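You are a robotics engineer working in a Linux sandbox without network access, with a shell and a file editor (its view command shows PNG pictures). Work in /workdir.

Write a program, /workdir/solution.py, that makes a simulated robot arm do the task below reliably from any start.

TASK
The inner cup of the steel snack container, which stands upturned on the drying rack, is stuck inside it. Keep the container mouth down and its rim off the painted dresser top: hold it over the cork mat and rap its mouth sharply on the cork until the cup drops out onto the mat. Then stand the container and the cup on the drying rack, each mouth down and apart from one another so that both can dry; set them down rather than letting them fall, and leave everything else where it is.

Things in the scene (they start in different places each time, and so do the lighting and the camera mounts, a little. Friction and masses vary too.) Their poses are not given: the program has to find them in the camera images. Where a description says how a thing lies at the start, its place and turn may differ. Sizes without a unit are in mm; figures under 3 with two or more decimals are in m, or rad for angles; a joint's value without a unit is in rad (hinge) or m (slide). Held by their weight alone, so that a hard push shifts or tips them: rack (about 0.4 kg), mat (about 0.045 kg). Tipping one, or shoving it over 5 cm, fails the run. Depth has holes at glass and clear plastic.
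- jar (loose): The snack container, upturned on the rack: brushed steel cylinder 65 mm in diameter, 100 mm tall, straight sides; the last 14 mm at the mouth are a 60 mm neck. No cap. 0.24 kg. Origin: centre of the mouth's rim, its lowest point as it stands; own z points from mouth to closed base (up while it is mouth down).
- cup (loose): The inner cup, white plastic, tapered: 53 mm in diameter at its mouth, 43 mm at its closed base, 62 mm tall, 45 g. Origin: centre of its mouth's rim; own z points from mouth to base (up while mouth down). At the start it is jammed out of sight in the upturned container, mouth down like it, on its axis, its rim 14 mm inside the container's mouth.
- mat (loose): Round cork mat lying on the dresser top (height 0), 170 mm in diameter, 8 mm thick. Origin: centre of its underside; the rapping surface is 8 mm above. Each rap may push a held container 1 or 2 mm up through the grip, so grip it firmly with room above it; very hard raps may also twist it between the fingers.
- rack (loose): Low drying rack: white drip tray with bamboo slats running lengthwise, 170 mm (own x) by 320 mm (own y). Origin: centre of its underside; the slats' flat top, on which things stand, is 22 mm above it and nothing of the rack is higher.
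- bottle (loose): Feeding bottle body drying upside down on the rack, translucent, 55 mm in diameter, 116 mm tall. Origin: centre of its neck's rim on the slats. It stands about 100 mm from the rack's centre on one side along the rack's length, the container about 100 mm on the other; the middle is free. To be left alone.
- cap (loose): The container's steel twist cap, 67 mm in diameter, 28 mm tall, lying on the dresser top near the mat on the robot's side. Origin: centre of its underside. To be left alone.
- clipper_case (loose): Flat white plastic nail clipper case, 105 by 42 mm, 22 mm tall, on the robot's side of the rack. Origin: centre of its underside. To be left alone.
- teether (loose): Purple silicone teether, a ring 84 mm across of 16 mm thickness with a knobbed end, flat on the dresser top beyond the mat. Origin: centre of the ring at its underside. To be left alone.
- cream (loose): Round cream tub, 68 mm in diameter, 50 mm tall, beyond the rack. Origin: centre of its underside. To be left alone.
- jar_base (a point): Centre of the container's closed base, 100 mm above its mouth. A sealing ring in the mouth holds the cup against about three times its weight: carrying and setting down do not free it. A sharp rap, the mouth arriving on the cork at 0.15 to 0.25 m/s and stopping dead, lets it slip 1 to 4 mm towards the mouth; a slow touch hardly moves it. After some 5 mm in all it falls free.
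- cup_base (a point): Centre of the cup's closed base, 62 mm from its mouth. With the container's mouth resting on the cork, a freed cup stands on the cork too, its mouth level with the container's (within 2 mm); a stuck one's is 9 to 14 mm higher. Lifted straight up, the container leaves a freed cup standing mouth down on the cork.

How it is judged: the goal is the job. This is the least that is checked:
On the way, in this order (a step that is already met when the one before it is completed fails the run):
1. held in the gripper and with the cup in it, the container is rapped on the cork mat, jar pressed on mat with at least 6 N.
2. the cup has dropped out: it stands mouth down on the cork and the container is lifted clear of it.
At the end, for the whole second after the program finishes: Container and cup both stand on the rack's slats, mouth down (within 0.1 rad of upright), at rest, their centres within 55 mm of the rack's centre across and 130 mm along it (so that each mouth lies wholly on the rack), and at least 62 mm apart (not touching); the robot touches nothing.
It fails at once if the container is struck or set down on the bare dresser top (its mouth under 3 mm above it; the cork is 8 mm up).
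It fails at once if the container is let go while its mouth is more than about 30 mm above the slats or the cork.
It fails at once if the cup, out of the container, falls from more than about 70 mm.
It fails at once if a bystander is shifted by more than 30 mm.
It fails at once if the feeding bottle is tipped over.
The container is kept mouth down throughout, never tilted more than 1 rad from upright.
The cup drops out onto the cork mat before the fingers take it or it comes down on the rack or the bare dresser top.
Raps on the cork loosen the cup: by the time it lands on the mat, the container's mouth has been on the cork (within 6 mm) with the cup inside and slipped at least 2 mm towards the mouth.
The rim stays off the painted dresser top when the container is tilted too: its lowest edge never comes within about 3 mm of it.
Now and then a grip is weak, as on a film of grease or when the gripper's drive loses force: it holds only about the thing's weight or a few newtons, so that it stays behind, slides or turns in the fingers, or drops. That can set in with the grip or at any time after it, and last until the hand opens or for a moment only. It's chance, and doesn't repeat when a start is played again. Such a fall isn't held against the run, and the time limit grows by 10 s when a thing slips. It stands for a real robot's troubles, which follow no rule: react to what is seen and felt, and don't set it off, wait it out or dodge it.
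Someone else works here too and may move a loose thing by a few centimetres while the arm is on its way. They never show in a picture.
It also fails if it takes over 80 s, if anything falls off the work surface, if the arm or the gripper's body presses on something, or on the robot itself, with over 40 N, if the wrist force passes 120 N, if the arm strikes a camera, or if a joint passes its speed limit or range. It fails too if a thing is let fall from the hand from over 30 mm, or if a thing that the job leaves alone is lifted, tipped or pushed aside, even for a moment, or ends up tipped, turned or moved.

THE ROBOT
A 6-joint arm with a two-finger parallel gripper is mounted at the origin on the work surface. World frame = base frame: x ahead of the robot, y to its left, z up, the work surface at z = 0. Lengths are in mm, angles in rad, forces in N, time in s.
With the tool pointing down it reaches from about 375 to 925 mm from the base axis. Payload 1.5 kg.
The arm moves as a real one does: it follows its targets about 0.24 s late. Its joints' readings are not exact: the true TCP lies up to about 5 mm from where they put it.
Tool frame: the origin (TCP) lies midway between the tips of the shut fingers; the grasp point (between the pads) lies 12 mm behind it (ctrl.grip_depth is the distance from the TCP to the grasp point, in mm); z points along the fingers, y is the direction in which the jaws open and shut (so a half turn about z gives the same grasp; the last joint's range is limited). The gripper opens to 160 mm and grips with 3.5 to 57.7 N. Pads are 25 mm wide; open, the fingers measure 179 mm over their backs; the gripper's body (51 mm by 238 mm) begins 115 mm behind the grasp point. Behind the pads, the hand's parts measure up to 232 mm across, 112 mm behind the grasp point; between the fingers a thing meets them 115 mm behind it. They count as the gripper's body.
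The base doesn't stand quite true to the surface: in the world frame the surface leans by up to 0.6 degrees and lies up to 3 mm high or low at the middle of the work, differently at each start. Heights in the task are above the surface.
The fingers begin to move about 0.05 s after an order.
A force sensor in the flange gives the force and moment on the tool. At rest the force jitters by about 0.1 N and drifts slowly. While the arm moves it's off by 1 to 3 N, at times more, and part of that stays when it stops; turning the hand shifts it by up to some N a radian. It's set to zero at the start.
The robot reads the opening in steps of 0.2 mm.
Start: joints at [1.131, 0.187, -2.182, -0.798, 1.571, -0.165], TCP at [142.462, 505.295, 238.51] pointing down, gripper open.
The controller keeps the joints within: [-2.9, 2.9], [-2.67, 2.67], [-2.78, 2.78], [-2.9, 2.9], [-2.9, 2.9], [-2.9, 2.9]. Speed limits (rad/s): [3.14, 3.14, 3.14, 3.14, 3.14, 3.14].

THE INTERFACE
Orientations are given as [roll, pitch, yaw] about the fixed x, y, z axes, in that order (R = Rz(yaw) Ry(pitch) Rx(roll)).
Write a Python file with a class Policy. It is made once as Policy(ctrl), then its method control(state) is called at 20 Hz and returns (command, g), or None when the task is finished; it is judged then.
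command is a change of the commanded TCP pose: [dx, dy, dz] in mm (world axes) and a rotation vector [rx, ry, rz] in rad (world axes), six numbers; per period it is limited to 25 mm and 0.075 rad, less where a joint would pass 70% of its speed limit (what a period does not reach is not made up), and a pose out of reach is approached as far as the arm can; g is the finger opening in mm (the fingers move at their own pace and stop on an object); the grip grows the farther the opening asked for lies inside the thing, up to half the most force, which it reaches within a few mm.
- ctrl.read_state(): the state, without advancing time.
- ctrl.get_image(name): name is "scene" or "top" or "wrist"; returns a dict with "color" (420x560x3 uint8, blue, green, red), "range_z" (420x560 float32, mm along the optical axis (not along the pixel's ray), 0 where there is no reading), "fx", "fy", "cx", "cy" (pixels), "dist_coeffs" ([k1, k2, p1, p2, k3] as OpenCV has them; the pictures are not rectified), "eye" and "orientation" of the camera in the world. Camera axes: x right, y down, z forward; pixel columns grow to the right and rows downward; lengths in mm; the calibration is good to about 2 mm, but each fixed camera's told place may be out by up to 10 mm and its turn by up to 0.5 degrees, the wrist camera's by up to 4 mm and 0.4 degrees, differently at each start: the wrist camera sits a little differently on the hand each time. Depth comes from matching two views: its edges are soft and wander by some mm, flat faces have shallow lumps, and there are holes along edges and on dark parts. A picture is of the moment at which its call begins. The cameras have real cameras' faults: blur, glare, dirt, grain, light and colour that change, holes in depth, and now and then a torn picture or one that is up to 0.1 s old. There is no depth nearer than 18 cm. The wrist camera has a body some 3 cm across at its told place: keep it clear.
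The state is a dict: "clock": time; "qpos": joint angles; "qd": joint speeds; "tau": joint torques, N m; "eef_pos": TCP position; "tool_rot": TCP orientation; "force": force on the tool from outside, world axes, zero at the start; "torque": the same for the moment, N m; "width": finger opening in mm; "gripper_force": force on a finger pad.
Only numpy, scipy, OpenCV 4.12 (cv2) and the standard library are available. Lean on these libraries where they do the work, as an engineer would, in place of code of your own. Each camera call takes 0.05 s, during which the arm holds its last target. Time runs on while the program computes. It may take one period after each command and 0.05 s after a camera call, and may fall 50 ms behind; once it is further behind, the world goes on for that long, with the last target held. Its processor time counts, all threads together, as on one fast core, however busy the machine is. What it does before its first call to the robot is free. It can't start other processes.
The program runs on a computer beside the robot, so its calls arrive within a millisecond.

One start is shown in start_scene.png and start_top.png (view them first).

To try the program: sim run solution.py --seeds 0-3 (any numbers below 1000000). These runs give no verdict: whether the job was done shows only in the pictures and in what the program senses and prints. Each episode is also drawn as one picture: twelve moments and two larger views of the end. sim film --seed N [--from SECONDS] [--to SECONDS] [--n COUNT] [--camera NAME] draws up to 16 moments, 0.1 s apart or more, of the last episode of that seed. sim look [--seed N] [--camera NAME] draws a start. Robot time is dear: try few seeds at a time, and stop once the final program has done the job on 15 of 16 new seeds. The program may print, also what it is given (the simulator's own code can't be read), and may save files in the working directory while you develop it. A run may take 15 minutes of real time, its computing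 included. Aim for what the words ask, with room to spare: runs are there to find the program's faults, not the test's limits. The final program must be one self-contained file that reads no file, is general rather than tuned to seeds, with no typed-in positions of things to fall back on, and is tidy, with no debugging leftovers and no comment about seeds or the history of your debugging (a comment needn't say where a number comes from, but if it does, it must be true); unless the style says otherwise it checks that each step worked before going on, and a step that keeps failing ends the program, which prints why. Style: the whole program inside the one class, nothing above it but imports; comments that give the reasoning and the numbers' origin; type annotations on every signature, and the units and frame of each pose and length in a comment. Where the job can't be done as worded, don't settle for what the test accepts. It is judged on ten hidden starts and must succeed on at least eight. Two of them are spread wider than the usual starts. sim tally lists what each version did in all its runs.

View /workdir/start_scene.png

View /workdir/start_top.png

```bash
cd /workdir; ls -la; sim --help; sim run --help; sim look --help; sim film --help; nproc; python3 -V
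```

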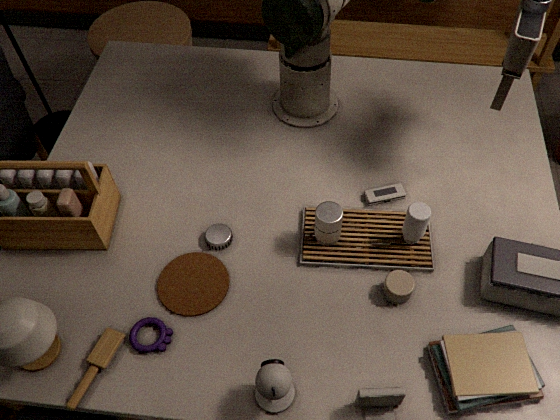

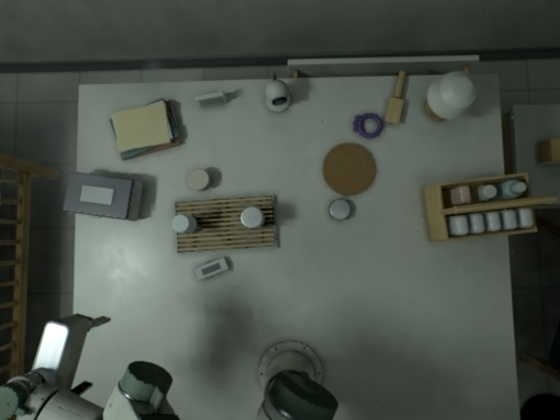

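```text
total 668
drwxr-xr-x  3 agent agent   4096 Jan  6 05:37 .
drwxr-xr-x 23 root  root    4096 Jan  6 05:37 ..
drwxr-xr-x  2 agent agent   4096 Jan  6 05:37 pics
-rw-r--r--  1 agent agent 432054 Jan  1  1970 start_scene.png
-rw-r--r--  1 agent agent 234516 Jan  1  1970 start_top.png
usage: sim [-h] {run,look,film,tally} ...

positional arguments:
  {run,look,film,tally}

options:
  -h, --help            show this help message and exit
usage: sim run [-h] [--seeds SEEDS] [--film] program

positional arguments:
  program

options:
  -h, --help     show this help message and exit
  --seeds SEEDS
  --film
usage: sim look [-h] [--seed SEED] [--camera CAMERA]

options:
  -h, --help       show this help message and exit
  --seed SEED
  --camera CAMERA
usage: sim film [-h] [--seed SEED] [--from START] [--to STOP] [--n N]
                [--camera CAMERA]

options:
  -h, --help       show this help message and exit
  --seed SEED
  --from START
  --to STOP
  --n N
  --camera CAMERA
4
Python 3.13.15
```

```bash
cd /workdir; for s in 1 2 3; do sim look --seed $s --camera top; done; sim look --seed 1 --camera wrist; ls pics; sim tally; python3 -c "import cv2,scipy,numpy;print(cv2.__version__,scipy.__version__,numpy.__version__)
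import matplotlib"
```

```text
picture: /workdir/pics/look_1.png
picture: /workdir/pics/look_2.png
picture: /workdir/pics/look_3.png
picture: /workdir/pics/look_4.png
look_1.png
look_2.png
look_3.png
look_4.png
no runs yet
4.12.0 1.16.1 2.3.5
Traceback (most recent call last):
  File "<string>", line 2, in <module>
    import matplotlib
ModuleNotFoundError: No module named 'matplotlib'
```

```bash
cd /workdir; python3 -c "
import cv2,numpy as np
a=[cv2.imread(f'pics/look_{i}.png') for i in (1,2,3,4)]
print([x.shape for x in a])
cv2.imwrite('m.png',np.vstack([np.hstack(a[:2]),np.hstack(a[2:])]))"
```

View /workdir/m.png

```text
[(420, 560, 3), (420, 560, 3), (420, 560, 3), (420, 560, 3)]
```

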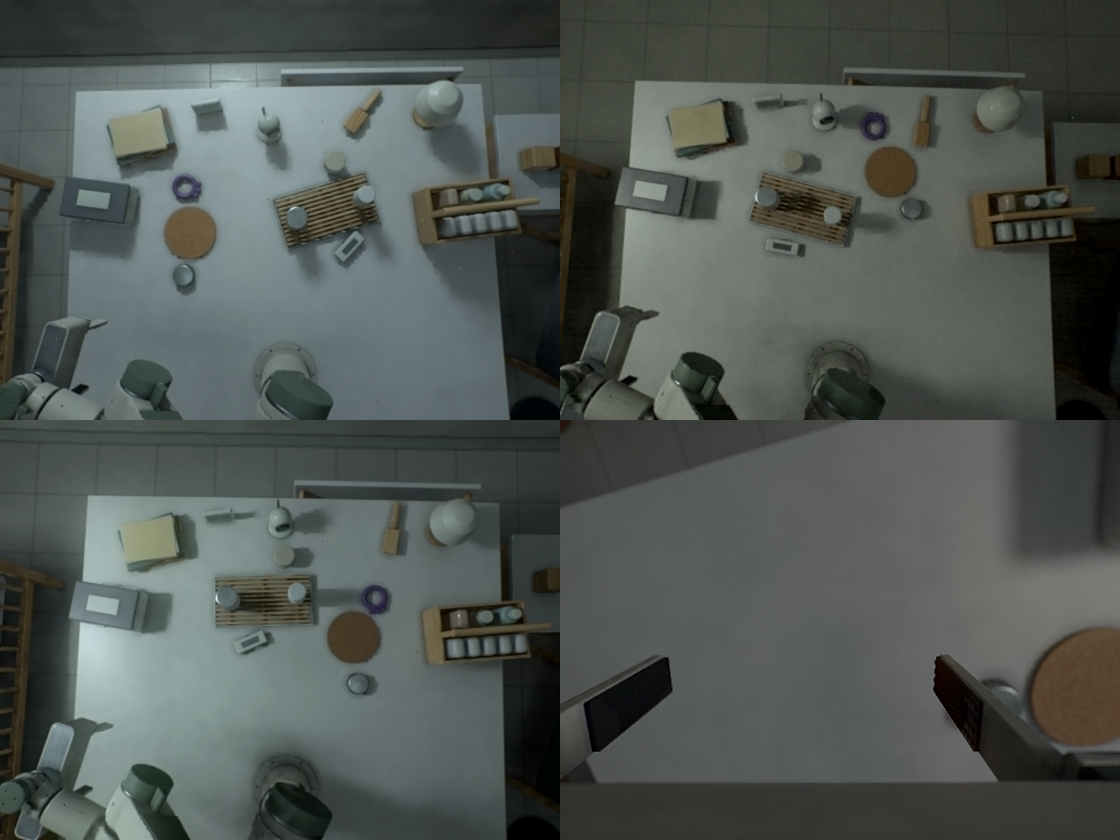

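```bash
cd /workdir; mkdir -p data; cat > probe0.py <<'E'
import numpy as np, pickle, time
class Policy:
    def __init__(s, ctrl):
        s.c=ctrl; s.n=0
    def control(s, st):
        c=s.c
        d={'state':st}
        for n in ('scene','top','wrist'):
            d[n]=[c.get_image(n) for _ in range(3)]
        print(st, c.grip_depth, [a for a in dir(c) if not a.startswith('_')])
        for n in ('scene','top','wrist'):
            print(n,{k:v for k,v in d[n][0].items() if k not in('color','range_z')})
        pickle.dump(d,open(f'/workdir/data/s_{time.time_ns()}.pkl','wb'))
        return None
E
sim run probe0.py --seeds 0-5; ls data
```

```text
seed 0: ran (1.75 s)
  peaks (forces smoothed over 0.04 s; joint_speed as a share of its limit): {'wrist_N': 0.14, 'joint_speed': 0.0}
  printed:
    {'clock': 0.0, 'qpos': array([ 1.13079357,  0.18706695, -2.18958988, -0.79189973,  1.57079269,
           -0.16520425]), 'qd': array([ 1.71391399e-03, -4.62165745e-04, -4.92008680e-03, -6.24110871e-04,
           -3.10537503e-03,  3.18904948e-05]), 'tau': array([-1.20521576e-01, -3.47933446e+01,  1.94539367e+01, -4.98816148e+00,
           -3.37347947e-03,  1.36253395e-03]), 'eef_pos': array([140.00029408, 500.05483441, 233.75561774]), 'tool_rot': array([-3.13930019,  0.01377128,  1.29601364]), 'force': array([0., 0., 0.]), 'torque': array([-4.26964389e-05, -6.00752536e-04,  3.63401457e-04]), 'gripper_force': 0.0, 'width': 160.024} 11.5 ['MotionError', 'get_image', 'grip_depth', 'read_state']
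    scene {'fx': 528.0333333333334, 'fy': 528.0333333333334, 'cx': 295.25, 'cy': 222.68333333333334, 'dist_coeffs': array([-0.0103,  0.    ,  0.    ,  0.    ,  0.    ]), 'eye': array([1200.79432868,  102.23107533, 1145.47281566]), 'orientation': array([-2.54795738, -0.01436997,  1.71077588])}
    top {'fx': 384.58, 'fy': 384.58, 'cx': 279.5, 'cy': 209.5, 'dist_coeffs': array([-0.05,  0.06,  0.  ,  0.  ,  0.  ]), 'eye': array([ 407.96543897,   -2.6101275 , 1236.4667487 ]), 'orientation': array([-3.04573638,  0.00382181, -1.58098474])}
    wrist {'fx': 343.96250000000003, 'fy': 343.53375, 'cx': 281.45125, 'cy': 210.8125, 'dist_coeffs': array([-5.357e-02,  5.939e-02, -7.800e-04, -1.000e-05, -2.017e-02]), 'eye': array([180.48082184, 562.89486138, 432.51275443]), 'orientation': array([ 2.90548409e+00,  1.20228820e-03, -2.74141753e-01])}
seed 1: ran (1.75 s)
  peaks (forces smoothed over 0.04 s; joint_speed as a share of its limit): {'wrist_N': 0.13, 'joint_speed': 0.0}
  printed:
    {'clock': 0.0, 'qpos': array([ 1.13087175,  0.18706834, -2.18965712, -0.79192604,  1.57087933,
           -0.16519805]), 'qd': array([-0.0010463 ,  0.00132146, -0.00387993,  0.00062229,  0.00387239,
            0.00335926]), 'tau': array([-2.79887625e-01, -3.44212029e+01,  1.96093101e+01, -5.00150952e+00,
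           -9.77153334e-03,  5.02525404e-03]), 'eef_pos': array([139.92782396, 500.05084388, 233.73106689]), 'tool_rot': array([-3.13920786,  0.01379879,  1.29608567]), 'force': array([0., 0., 0.]), 'torque': array([0.00696306, 0.00464177, 0.00262376]), 'gripper_force': 0.0, 'width': 160.024} 11.5 ['MotionError', 'get_image', 'grip_depth', 'read_state']
    scene {'fx': 528.0333333333334, 'fy': 528.0333333333334, 'cx': 295.25, 'cy': 222.68333333333334, 'dist_coeffs': array([-0.0103,  0.    ,  0.    ,  0.    ,  0.    ]), 'eye': array([1214.61825052,   86.70478184, 1095.76403384]), 'orientation': array([-2.52866254, -0.00686728,  1.67083734])}
    top {'fx': 384.58, 'fy': 384.58, 'cx': 279.5, 'cy': 209.5, 'dist_coeffs': array([-0.05,  0.06,  0.  ,  0.  ,  0.  ]), 'eye': array([ 394.78721706,   16.72276727, 1253.22335873]), 'orientation': array([-3.04495489,  0.0035992 , -1.59111852])}
    wrist {'fx': 343.96250000000003, 'fy': 343.53375, 'cx': 281.45125, 'cy': 210.8125, 'dist_coeffs': array([-5.357e-02,  5.939e-02, -7.800e-04, -1.000e-05, -2.017e-02]), 'eye': array([180.42915099, 562.89304221, 432.48748635]), 'orientation': array([ 2.90545987e+00,  1.29131390e-03, -2.74068300e-01])}
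seed 2: ran (1.75 s)
  peaks (forces smoothed over 0.04 s; joint_speed as a share of its limit): {'wrist_N': 0.05, 'joint_speed': 0.0}
  printed:
    {'clock': 0.0, 'qpos': array([ 1.13078383,  0.18701828, -2.18157973, -0.79186389,  1.57080992,
           -0.16519591]), 'qd': array([-0.00093178, -0.00167542,  0.00291073,  0.00170502,  0.002601  ,
           -0.00309081]), 'tau': array([-4.67738687e-02, -3.45432212e+01,  2.13990219e+01, -4.99490336e+00,
            3.40167489e-03, -6.50156414e-03]), 'eef_pos': array([141.76341018, 503.7992288 , 237.26528405]), 'tool_rot': array([-3.14060279,  0.00585472,  1.2959826 ]), 'force': array([0., 0., 0.]), 'torque': array([-0.00010689,  0.00101158,  0.00076283]), 'gripper_force': 0.0, 'width': 160.024} 11.5 ['MotionError', 'get_image', 'grip_depth', 'read_state']
    scene {'fx': 528.0333333333334, 'fy': 528.0333333333334, 'cx': 295.25, 'cy': 222.68333333333334, 'dist_coeffs': array([-0.0103,  0.    ,  0.    ,  0.    ,  0.    ]), 'eye': array([1216.03831531,  111.57330158, 1124.64620975]), 'orientation': array([-2.54343877,  0.00281735,  1.71351005])}
    top {'fx': 384.58, 'fy': 384.58, 'cx': 279.5, 'cy': 209.5, 'dist_coeffs': array([-0.05,  0.06,  0.  ,  0.  ,  0.  ]), 'eye': array([ 396.96141285,   21.83239809, 1263.0282266 ]), 'orientation': array([-3.03778084, -0.01834596, -1.55934718])}
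    wrist {'fx': 343.96250000000003, 'fy': 343.53375, 'cx': 281.45125, 'cy': 210.8125, 'dist_coeffs': array([-5.357e-02,  5.939e-02, -7.800e-04, -1.000e-05, -2.017e-02]), 'eye': array([181.60139366, 565.23028151, 436.59291953]), 'orientation': array([ 2.91338939e+00, -9.94567357e-05, -2.74150820e-01])}
seed 3: ran (1.75 s)
  peaks (forces smoothed over 0.04 s; joint_speed as a share of its limit): {'wrist_N': 0.43, 'joint_speed': 0.0}
  printed:
    {'clock': 0.0, 'qpos': array([ 1.13070022,  0.19241797, -2.1893976 , -0.79189744,  1.57070265,
           -0.16519793]), 'qd': array([-0.00210218,  0.00150016,  0.00137791,  0.00116269, -0.00119696,
           -0.00198008]), 'tau': array([ 2.62231310e-01, -3.19158188e+01,  1.92511986e+01, -5.06507438e+00,
            2.46545362e-02, -1.16065460e-03]), 'eef_pos': array([139.86749455, 499.60245755, 231.09955753]), 'tool_rot': array([-3.13854015,  0.01887685,  1.29592786]), 'force': array([0., 0., 0.]), 'torque': array([-0.00548163,  0.00085857,  0.00417879]), 'gripper_force': 0.0, 'width': 160.024} 11.5 ['MotionError', 'get_image', 'grip_depth', 'read_state']
    scene {'fx': 528.0333333333334, 'fy': 528.0333333333334, 'cx': 295.25, 'cy': 222.68333333333334, 'dist_coeffs': array([-0.0103,  0.    ,  0.    ,  0.    ,  0.    ]), 'eye': array([1207.94325856,  100.19991906, 1130.68174405]), 'orientation': array([-2.55519794,  0.00483682,  1.7047924 ])}
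    top {'fx': 384.58, 'fy': 384.58, 'cx': 279.5, 'cy': 209.5, 'dist_coeffs': array([-0.05,  0.06,  0.  ,  0.  ,  0.  ]), 'eye': array([ 400.2945787 ,   11.2211913 , 1258.20784574]), 'orientation': array([-3.06049331,  0.008852  , -1.54719244])}
    wrist {'fx': 343.96250000000003, 'fy': 343.53375, 'cx': 281.45125, 'cy': 210.8125, 'dist_coeffs': array([-5.357e-02,  5.939e-02, -7.800e-04, -1.000e-05, -2.017e-02]), 'eye': array([180.76766118, 563.35090565, 429.26413156]), 'orientation': array([ 2.89996259e+00,  2.03906264e-03, -2.74242815e-01])}
seed 4: ran (1.75 s)
  peaks (forces smoothed over 0.04 s; joint_speed as a share of its limit): {'wrist_N': 0.44, 'joint_speed': 0.0}
  printed:
    {'clock': 0.0, 'qpos': array([ 1.13084964,  0.19234213, -2.18947834, -0.79187911,  1.57085109,
           -0.16519914]), 'qd': array([-7.39857644e-04,  3.77615961e-04,  4.17093530e-05, -2.32670191e-03,
           -1.89745171e-03,  4.94754737e-04]), 'tau': array([-2.01703440e-01, -3.14636376e+01,  1.94434491e+01, -5.08483496e+00,
           -1.63109012e-02, -5.36563818e-03]), 'eef_pos': array([139.73928611, 499.60548781, 231.09985279]), 'tool_rot': array([-3.13838989,  0.01887535,  1.29607848]), 'force': array([0., 0., 0.]), 'torque': array([ 0.0009724 , -0.00181871,  0.00851067]), 'gripper_force': 0.0, 'width': 160.024} 11.5 ['MotionError', 'get_image', 'grip_depth', 'read_state']
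    scene {'fx': 528.0333333333334, 'fy': 528.0333333333334, 'cx': 295.25, 'cy': 222.68333333333334, 'dist_coeffs': array([-0.0103,  0.    ,  0.    ,  0.    ,  0.    ]), 'eye': array([1222.01716295,  129.21825251, 1127.87763009]), 'orientation': array([-2.51291078,  0.007724  ,  1.69405822])}
    top {'fx': 384.58, 'fy': 384.58, 'cx': 279.5, 'cy': 209.5, 'dist_coeffs': array([-0.05,  0.06,  0.  ,  0.  ,  0.  ]), 'eye': array([ 395.14533449,    5.3399147 , 1255.38404673]), 'orientation': array([-3.0372762 ,  0.01570055, -1.56026947])}
    wrist {'fx': 343.96250000000003, 'fy': 343.53375, 'cx': 281.45125, 'cy': 210.8125, 'dist_coeffs': array([-5.357e-02,  5.939e-02, -7.800e-04, -1.000e-05, -2.017e-02]), 'eye': array([180.65869508, 563.35242579, 429.26152058]), 'orientation': array([ 2.89996507e+00,  2.18969664e-03, -2.74097792e-01])}
seed 5: ran (1.75 s)
  peaks (forces smoothed over 0.04 s; joint_speed as a share of its limit): {'wrist_N': 0.43, 'joint_speed': 0.0}
  printed:
    {'clock': 0.0, 'qpos': array([ 1.1307962 ,  0.19242456, -2.18939162, -0.7919081 ,  1.57082236,
           -0.16520158]), 'qd': array([ 0.00075171,  0.0034504 , -0.00087611, -0.00381569,  0.00067933,
           -0.00033586]), 'tau': array([-9.40345204e-03, -3.19729128e+01,  1.92308686e+01, -5.06199677e+00,
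           -8.88657845e-03,  3.19291507e-03]), 'eef_pos': array([139.7920316 , 499.63477517, 231.10090845]), 'tool_rot': array([-3.13842366,  0.01884724,  1.2960274 ]), 'force': array([0., 0., 0.]), 'torque': array([-0.00819059, -0.00288072, -0.00069877]), 'gripper_force': 0.0, 'width': 160.024} 11.5 ['MotionError', 'get_image', 'grip_depth', 'read_state']
    scene {'fx': 528.0333333333334, 'fy': 528.0333333333334, 'cx': 295.25, 'cy': 222.68333333333334, 'dist_coeffs': array([-0.0103,  0.    ,  0.    ,  0.    ,  0.    ]), 'eye': array([1209.14847304,   88.51802682, 1127.81115238]), 'orientation': array([-2.54734983, -0.01766419,  1.72388629])}
    top {'fx': 384.58, 'fy': 384.58, 'cx': 279.5, 'cy': 209.5, 'dist_coeffs': array([-0.05,  0.06,  0.  ,  0.  ,  0.  ]), 'eye': array([ 398.48500979,   15.30979386, 1240.7785236 ]), 'orientation': array([-3.05024133, -0.00853644, -1.58959479])}
    wrist {'fx': 343.96250000000003, 'fy': 343.53375, 'cx': 281.45125, 'cy': 210.8125, 'dist_coeffs': array([-5.357e-02,  5.939e-02, -7.800e-04, -1.000e-05, -2.017e-02]), 'eye': array([180.71397079, 563.3739477 , 429.26510023]), 'orientation': array([ 2.89998554e+00,  2.15817245e-03, -2.74149775e-01])}
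6 run
s_1799213866462569408.pkl
s_1799213866574101928.pkl
s_1799213866624250954.pkl
s_1799213867421041534.pkl
s_1799213873517620955.pkl
s_1799213873708666691.pkl
```

```bash
cd /workdir; cat > util.py <<'E'
import numpy as np, cv2, pickle, glob
from scipy.spatial.transform import Rotation as Ro
def cloud(im):
    K=np.array([[im['fx'],0,im['cx']],[0,im['fy'],im['cy']],[0,0,1]])
    v,u=np.mgrid[:420,:560]
    n=cv2.undistortPoints(np.stack([u,v],-1).reshape(-1,1,2).astype(np.float32),K,np.array(im['dist_coeffs'])).reshape(420,560,2)
    R=Ro.from_euler('xyz',im['orientation']).as_matrix()
    z=im['range_z']
    P=np.dstack([n*z[...,None],z])@R.T+im['eye']
    P[z<=0]=np.nan
    return P
def hm(P,lo=-10,hi=150):
    h=P[...,2]
    o=cv2.applyColorMap((np.clip((np.nan_to_num(h)-lo)/(hi-lo),0,1)*255).astype(np.uint8),cv2.COLORMAP_TURBO)
    o[np.isnan(h)]=0
    return o
E
python3 -c "
from util import *
fs=sorted(glob.glob('data/s_*'))
rows=[]
for f in fs[:3]:
    d=pickle.load(open(f,'rb'))
    r=[]
    for n,sl in (('top',np.s_[80:300,120:420]),('scene',np.s_[150:370,120:480])):
        im=d[n][0]
        r+=[im['color'][sl],hm(cloud(im))[sl]]
    rows.append(np.hstack(r))
cv2.imwrite('m.png',cv2.resize(np.vstack(rows),None,fx=1.5,fy=1.5,interpolation=cv2.INTER_NEAREST))
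st=d['state'];im=d['wrist'][0]
Rt=Ro.from_euler('xyz',st['tool_rot']).as_matrix();Rc=Ro.from_euler('xyz',im['orientation']).as_matrix()
print(Rt.T@(im['eye']-st['eef_pos']),Rt.T@Rc)
"
```

View /workdir/m.png

```text
[  68.76843936   21.4749722  -199.75503185] [[ 6.62314265e-04 -9.75382039e-01 -2.20520835e-01]
 [ 9.99999183e-01  4.04935105e-04  1.21234483e-03]
 [-1.09320275e-03 -2.20521458e-01  9.75381511e-01]]
```

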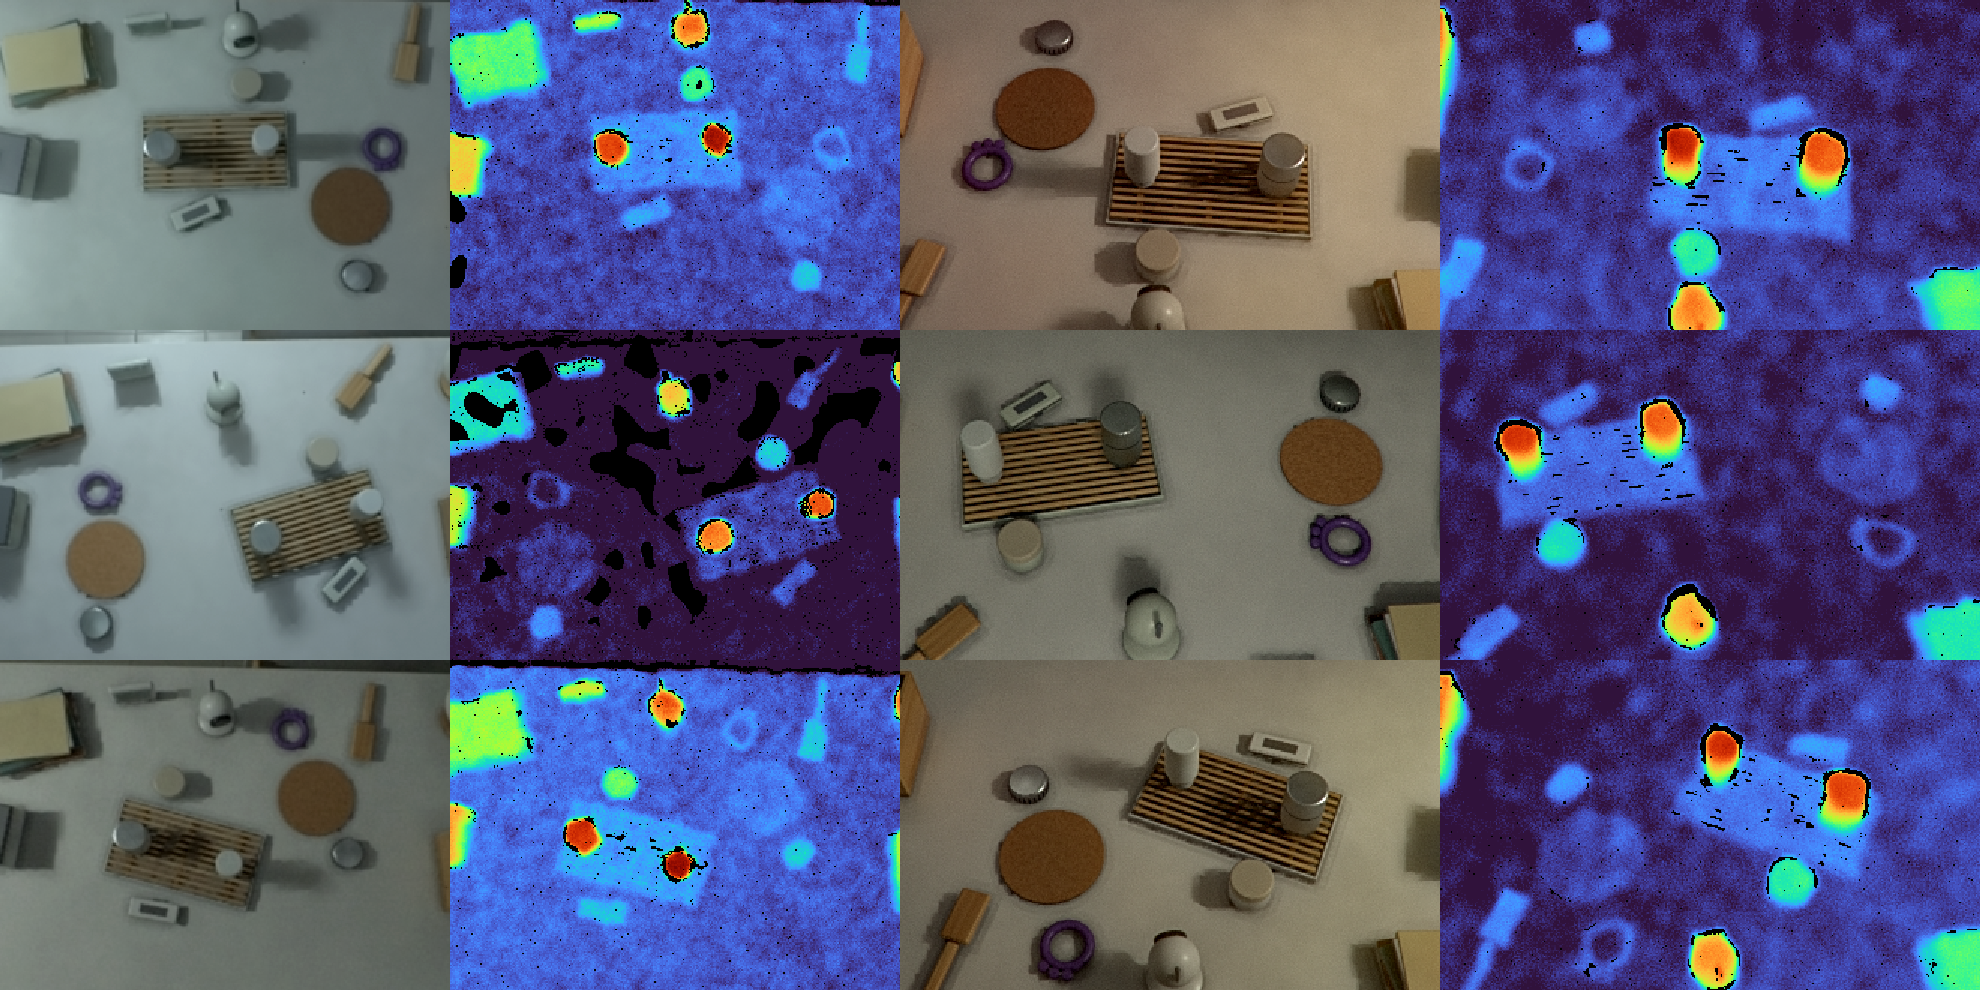

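```bash
cd /workdir; cat > p1.py <<'E'
from util import *
import time
def plane(P):
    Q=P[::4,::4].reshape(-1,3); Q=Q[np.isfinite(Q[:,2])]
    Q=Q[(Q[:,0]>250)&(Q[:,0]<850)&(abs(Q[:,1])<500)&(abs(Q[:,2])<45)]
    A=np.c_[Q[:,:2],np.ones(len(Q))]; c=np.array([0,0,np.median(Q[:,2])])
    for t in (15,10,7,6,6):
        k=abs(Q[:,2]-A@c)<t; c=np.linalg.lstsq(A[k],Q[k,2],rcond=None)[0]
    return c,np.std((Q[:,2]-A@c)[k])
def rect(im,c,h):
    x,y=np.meshgrid(np.arange(250,950,2.5),np.arange(-600,600,2.5),indexing='ij')
    W=np.stack([x,y,c[0]*x+c[1]*y+c[2]+h],-1)
    R=Ro.from_euler('xyz',im['orientation']).as_matrix()
    C=(W-im['eye'])@R; n=C[...,:2]/C[...,2:]; r2=(n**2).sum(-1); k=im['dist_coeffs']
    n=n*(1+k[0]*r2+k[1]*r2**2+k[4]*r2**3)[...,None]
    return cv2.remap(im['color'],(n[...,0]*im['fx']+im['cx']).astype('f4'),(n[...,1]*im['fy']+im['cy']).astype('f4'),cv2.INTER_LINEAR)
rows=[]
for f in sorted(glob.glob('data/s_*')):
    d=pickle.load(open(f,'rb'));r=[]
    for n in('top','scene'):
        im=d[n][0];P=cloud(im);c,s=plane(P);print(n,c.round(4),s.round(1))
        o=rect(im,c,8); f=cv2.GaussianBlur(o,(0,0),1).astype('f4')+4
        L=np.log(f); L-=np.median(L[20:230,80:400].reshape(-1,3),0)
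        w=L[...,2]-L[...,0]
        r+=[o,cv2.applyColorMap(np.clip(w*200+30,0,255).astype('u1'),cv2.COLORMAP_TURBO)]
    rows.append(np.hstack(r))
cv2.imwrite('m.png',np.vstack(rows))
E
python3 p1.py
```

View /workdir/m.png

```text
top [ 0.0092 -0.0025 -1.1757] 3.0
scene [ 1.1900e-02 -1.0000e-04 -9.7905e+00] 2.8
top [-0.012   0.0071 -7.0161] 3.0
scene [-0.0087  0.0033 -2.1303] 2.8
top [0.0064 0.0087 4.5426] 2.9
scene [ 1.9000e-03  1.4400e-02 -5.0316e+00] 2.9
top [-2.1000e-03  7.6000e-03  7.4925e+00] 2.9
scene [-6.70000e-03  1.12000e-02  1.78035e+01] 2.8
top [-1.000e-03  1.060e-02 -4.241e+00] 2.9
scene [-2.4000e-03  3.5000e-03  9.3339e+00] 2.8
top [-7.0000e-03  1.0000e-03 -4.3611e+00] 2.9
scene [-1.24000e-02 -2.60000e-03  2.06727e+01] 2.9
```

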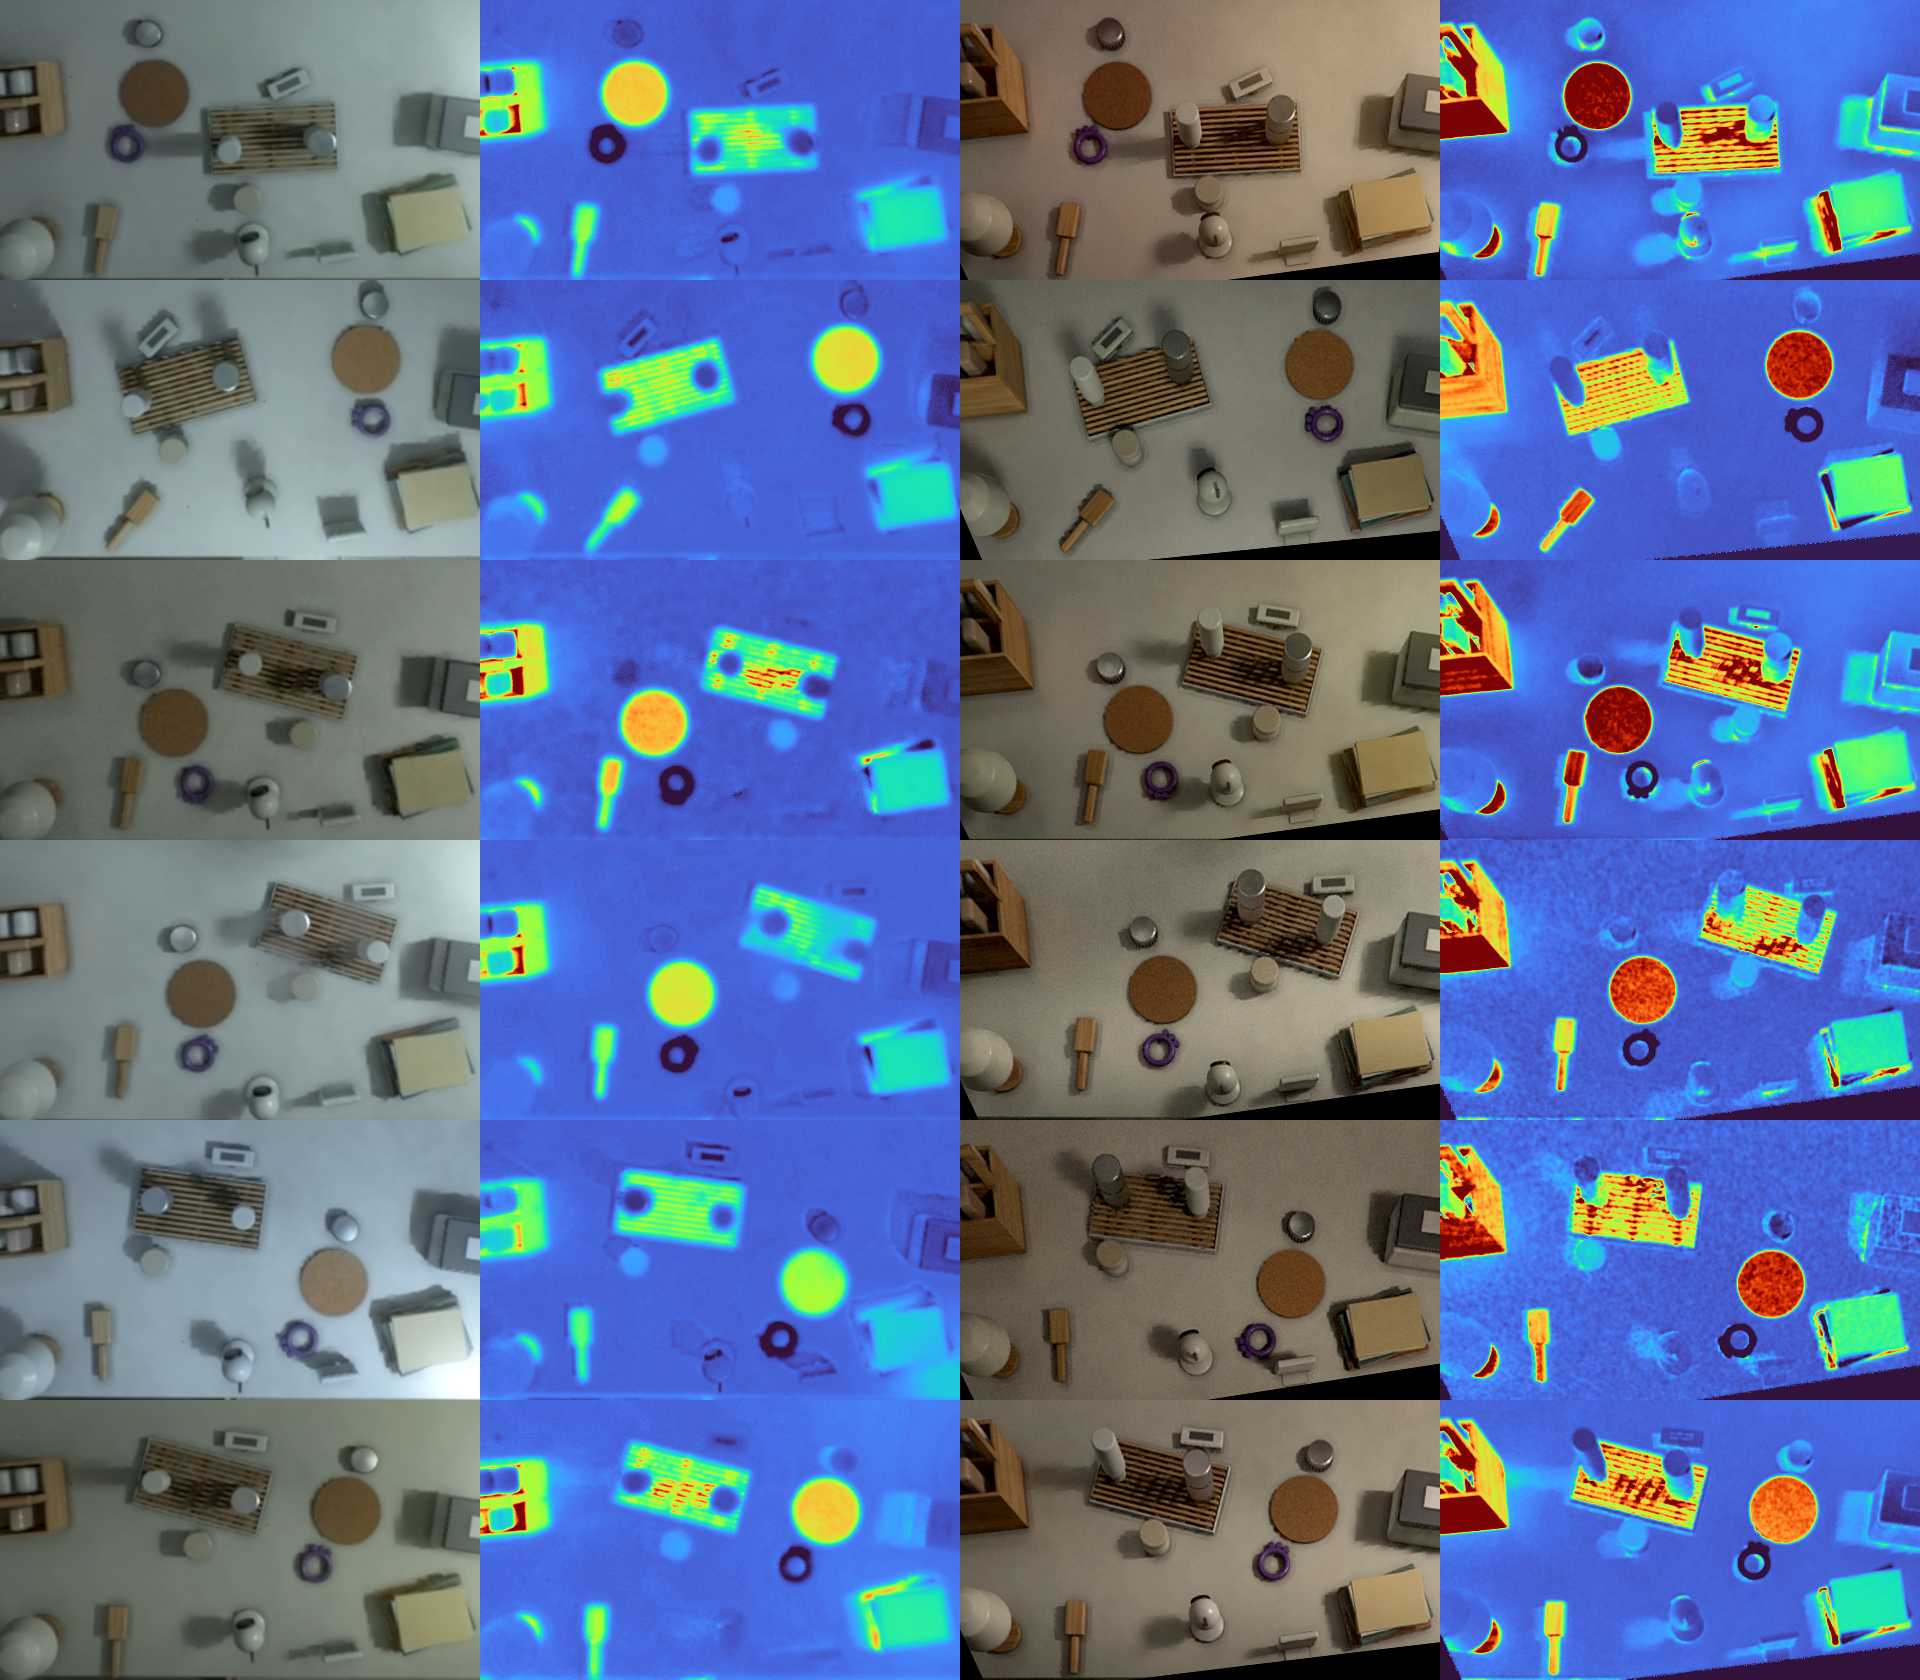

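```bash
cd /workdir; cat > probe1.py <<'E'
import numpy as np, pickle, time, cv2
from scipy.spatial.transform import Rotation as Ro
def cloud(im):
    K=np.array([[im['fx'],0,im['cx']],[0,im['fy'],im['cy']],[0,0,1]])
    v,u=np.mgrid[:420,:560]
    n=cv2.undistortPoints(np.stack([u,v],-1).reshape(-1,1,2).astype(np.float32),K,np.array(im['dist_coeffs'])).reshape(420,560,2)
    R=Ro.from_euler('xyz',im['orientation']).as_matrix()
    z=im['range_z']
    P=np.dstack([n*z[...,None],z])@R.T+im['eye']
    P[z<=0]=np.nan
    return P
class Policy:
    # exploration on one known start
    def __init__(s, ctrl):
        s.c=ctrl; s.gen=s.run(); s.log=[]; s.ims={}; s.g=160; s.tag=''
    def control(s, st):
        s.st=st
        try: c=next(s.gen)
        except StopIteration:
            pickle.dump((s.log,s.ims),open('/workdir/data/p1.pkl','wb')); return None
        s.p=s.p+c[:3]; s.R=Ro.from_rotvec(c[3:])*s.R
        s.log.append(dict(st,cmd=s.p.copy(),tag=s.tag))
        return c,s.g
    def wait(s,n):
        for _ in range(n): yield np.zeros(6)
    def go(s,p,yaw,T):
        d=np.r_[np.array(p)-s.p,(Ro.from_euler('xyz',[np.pi,0,yaw])*s.R.inv()).as_rotvec()]
        u=np.linspace(0,1,int(T*20)+1); u=(1-np.cos(np.pi*u))/2
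        for k in np.diff(u): yield d*k
    def snap(s,t):
        s.ims[t]={n:s.c.get_image(n) for n in('wrist','top','scene')}; s.ims[t]['state']=s.c.read_state()
    def run(s):
        s.p=np.array([142.462, 505.295, 238.51]); s.R=Ro.from_euler('xyz',[np.pi,0,1.296])
        s.snap('start')
        jar=np.array([590,195.]); mat=np.array([482,-212.]); yaw=np.pi/2
        s.tag='move'
        yield from s.go([570,120,260],yaw,2); yield from s.wait(14); s.snap('rack')
        P=cloud(s.ims['rack']['wrist']); k=(np.hypot(P[...,0]-jar[0],P[...,1]-jar[1])<65)&(P[...,2]>105)
        zt=np.median(P[k][:,2]); k&=abs(P[...,2]-zt)<5; jar=P[k].mean(0)[:2]; print(jar,zt,k.sum())
        yield from s.go([*jar,zt+25],yaw,1); yield from s.wait(14); s.snap('pre')
        s.g=110
        yield from s.go([*jar,zt-50],yaw,1); yield from s.wait(10); s.snap('down')
        s.tag='close'; s.g=45; yield from s.wait(25); s.snap('closed')
        s.tag='lift'
        yield from s.go([*jar,zt+100],yaw,1.2); yield from s.wait(14); s.snap('lift')
        yield from s.go([*mat,zt+100],yaw,2); yield from s.wait(14); s.snap('overmat')
        yield from s.go([*mat,zt-50-14+15],yaw,1.2); yield from s.wait(14); s.snap('hover')
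        s.tag='touch'; f0=s.st['force'][2]
        for i in range(60):
            if s.st['force'][2]-f0>5: break
            yield np.array([0,0,-.75,0,0,0])
        zc=s.st['eef_pos'][2]; yield from s.wait(12); s.snap('touch'); off=s.p[2]-s.st['eef_pos'][2]; print(zc,off)
        for over in (0,3,6):
            s.tag='up'
            yield from s.go([*mat,zc+40],yaw,.6); yield from s.wait(10)
            s.tag=f'rap{over}'
            for i in range(4): yield np.array([0,0,-(40+over)/4,0,0,0])
            yield from s.wait(14)
        s.tag='up'
        yield from s.go([*mat,zc+85],yaw,1); yield from s.wait(10); s.snap('raised')
        yield from s.go([mat[0],mat[1]-60,zc+85],yaw,.7); yield from s.wait(10); s.snap('aside')
E
sim run probe1.py --seeds 3
```

```text
seed 3: ran (27.35 s)
  peaks (forces smoothed over 0.04 s; joint_speed as a share of its limit): {'wrist_N': 38.4, 'joint_speed': 0.36}
  printed:
    [591.09705475 188.45653451] 126.50138062902636 3179
    59.71398442008076 -3.73631765718941
seed 3 drawn, picture: /workdir/pics/film_7_3.png
1 run
```

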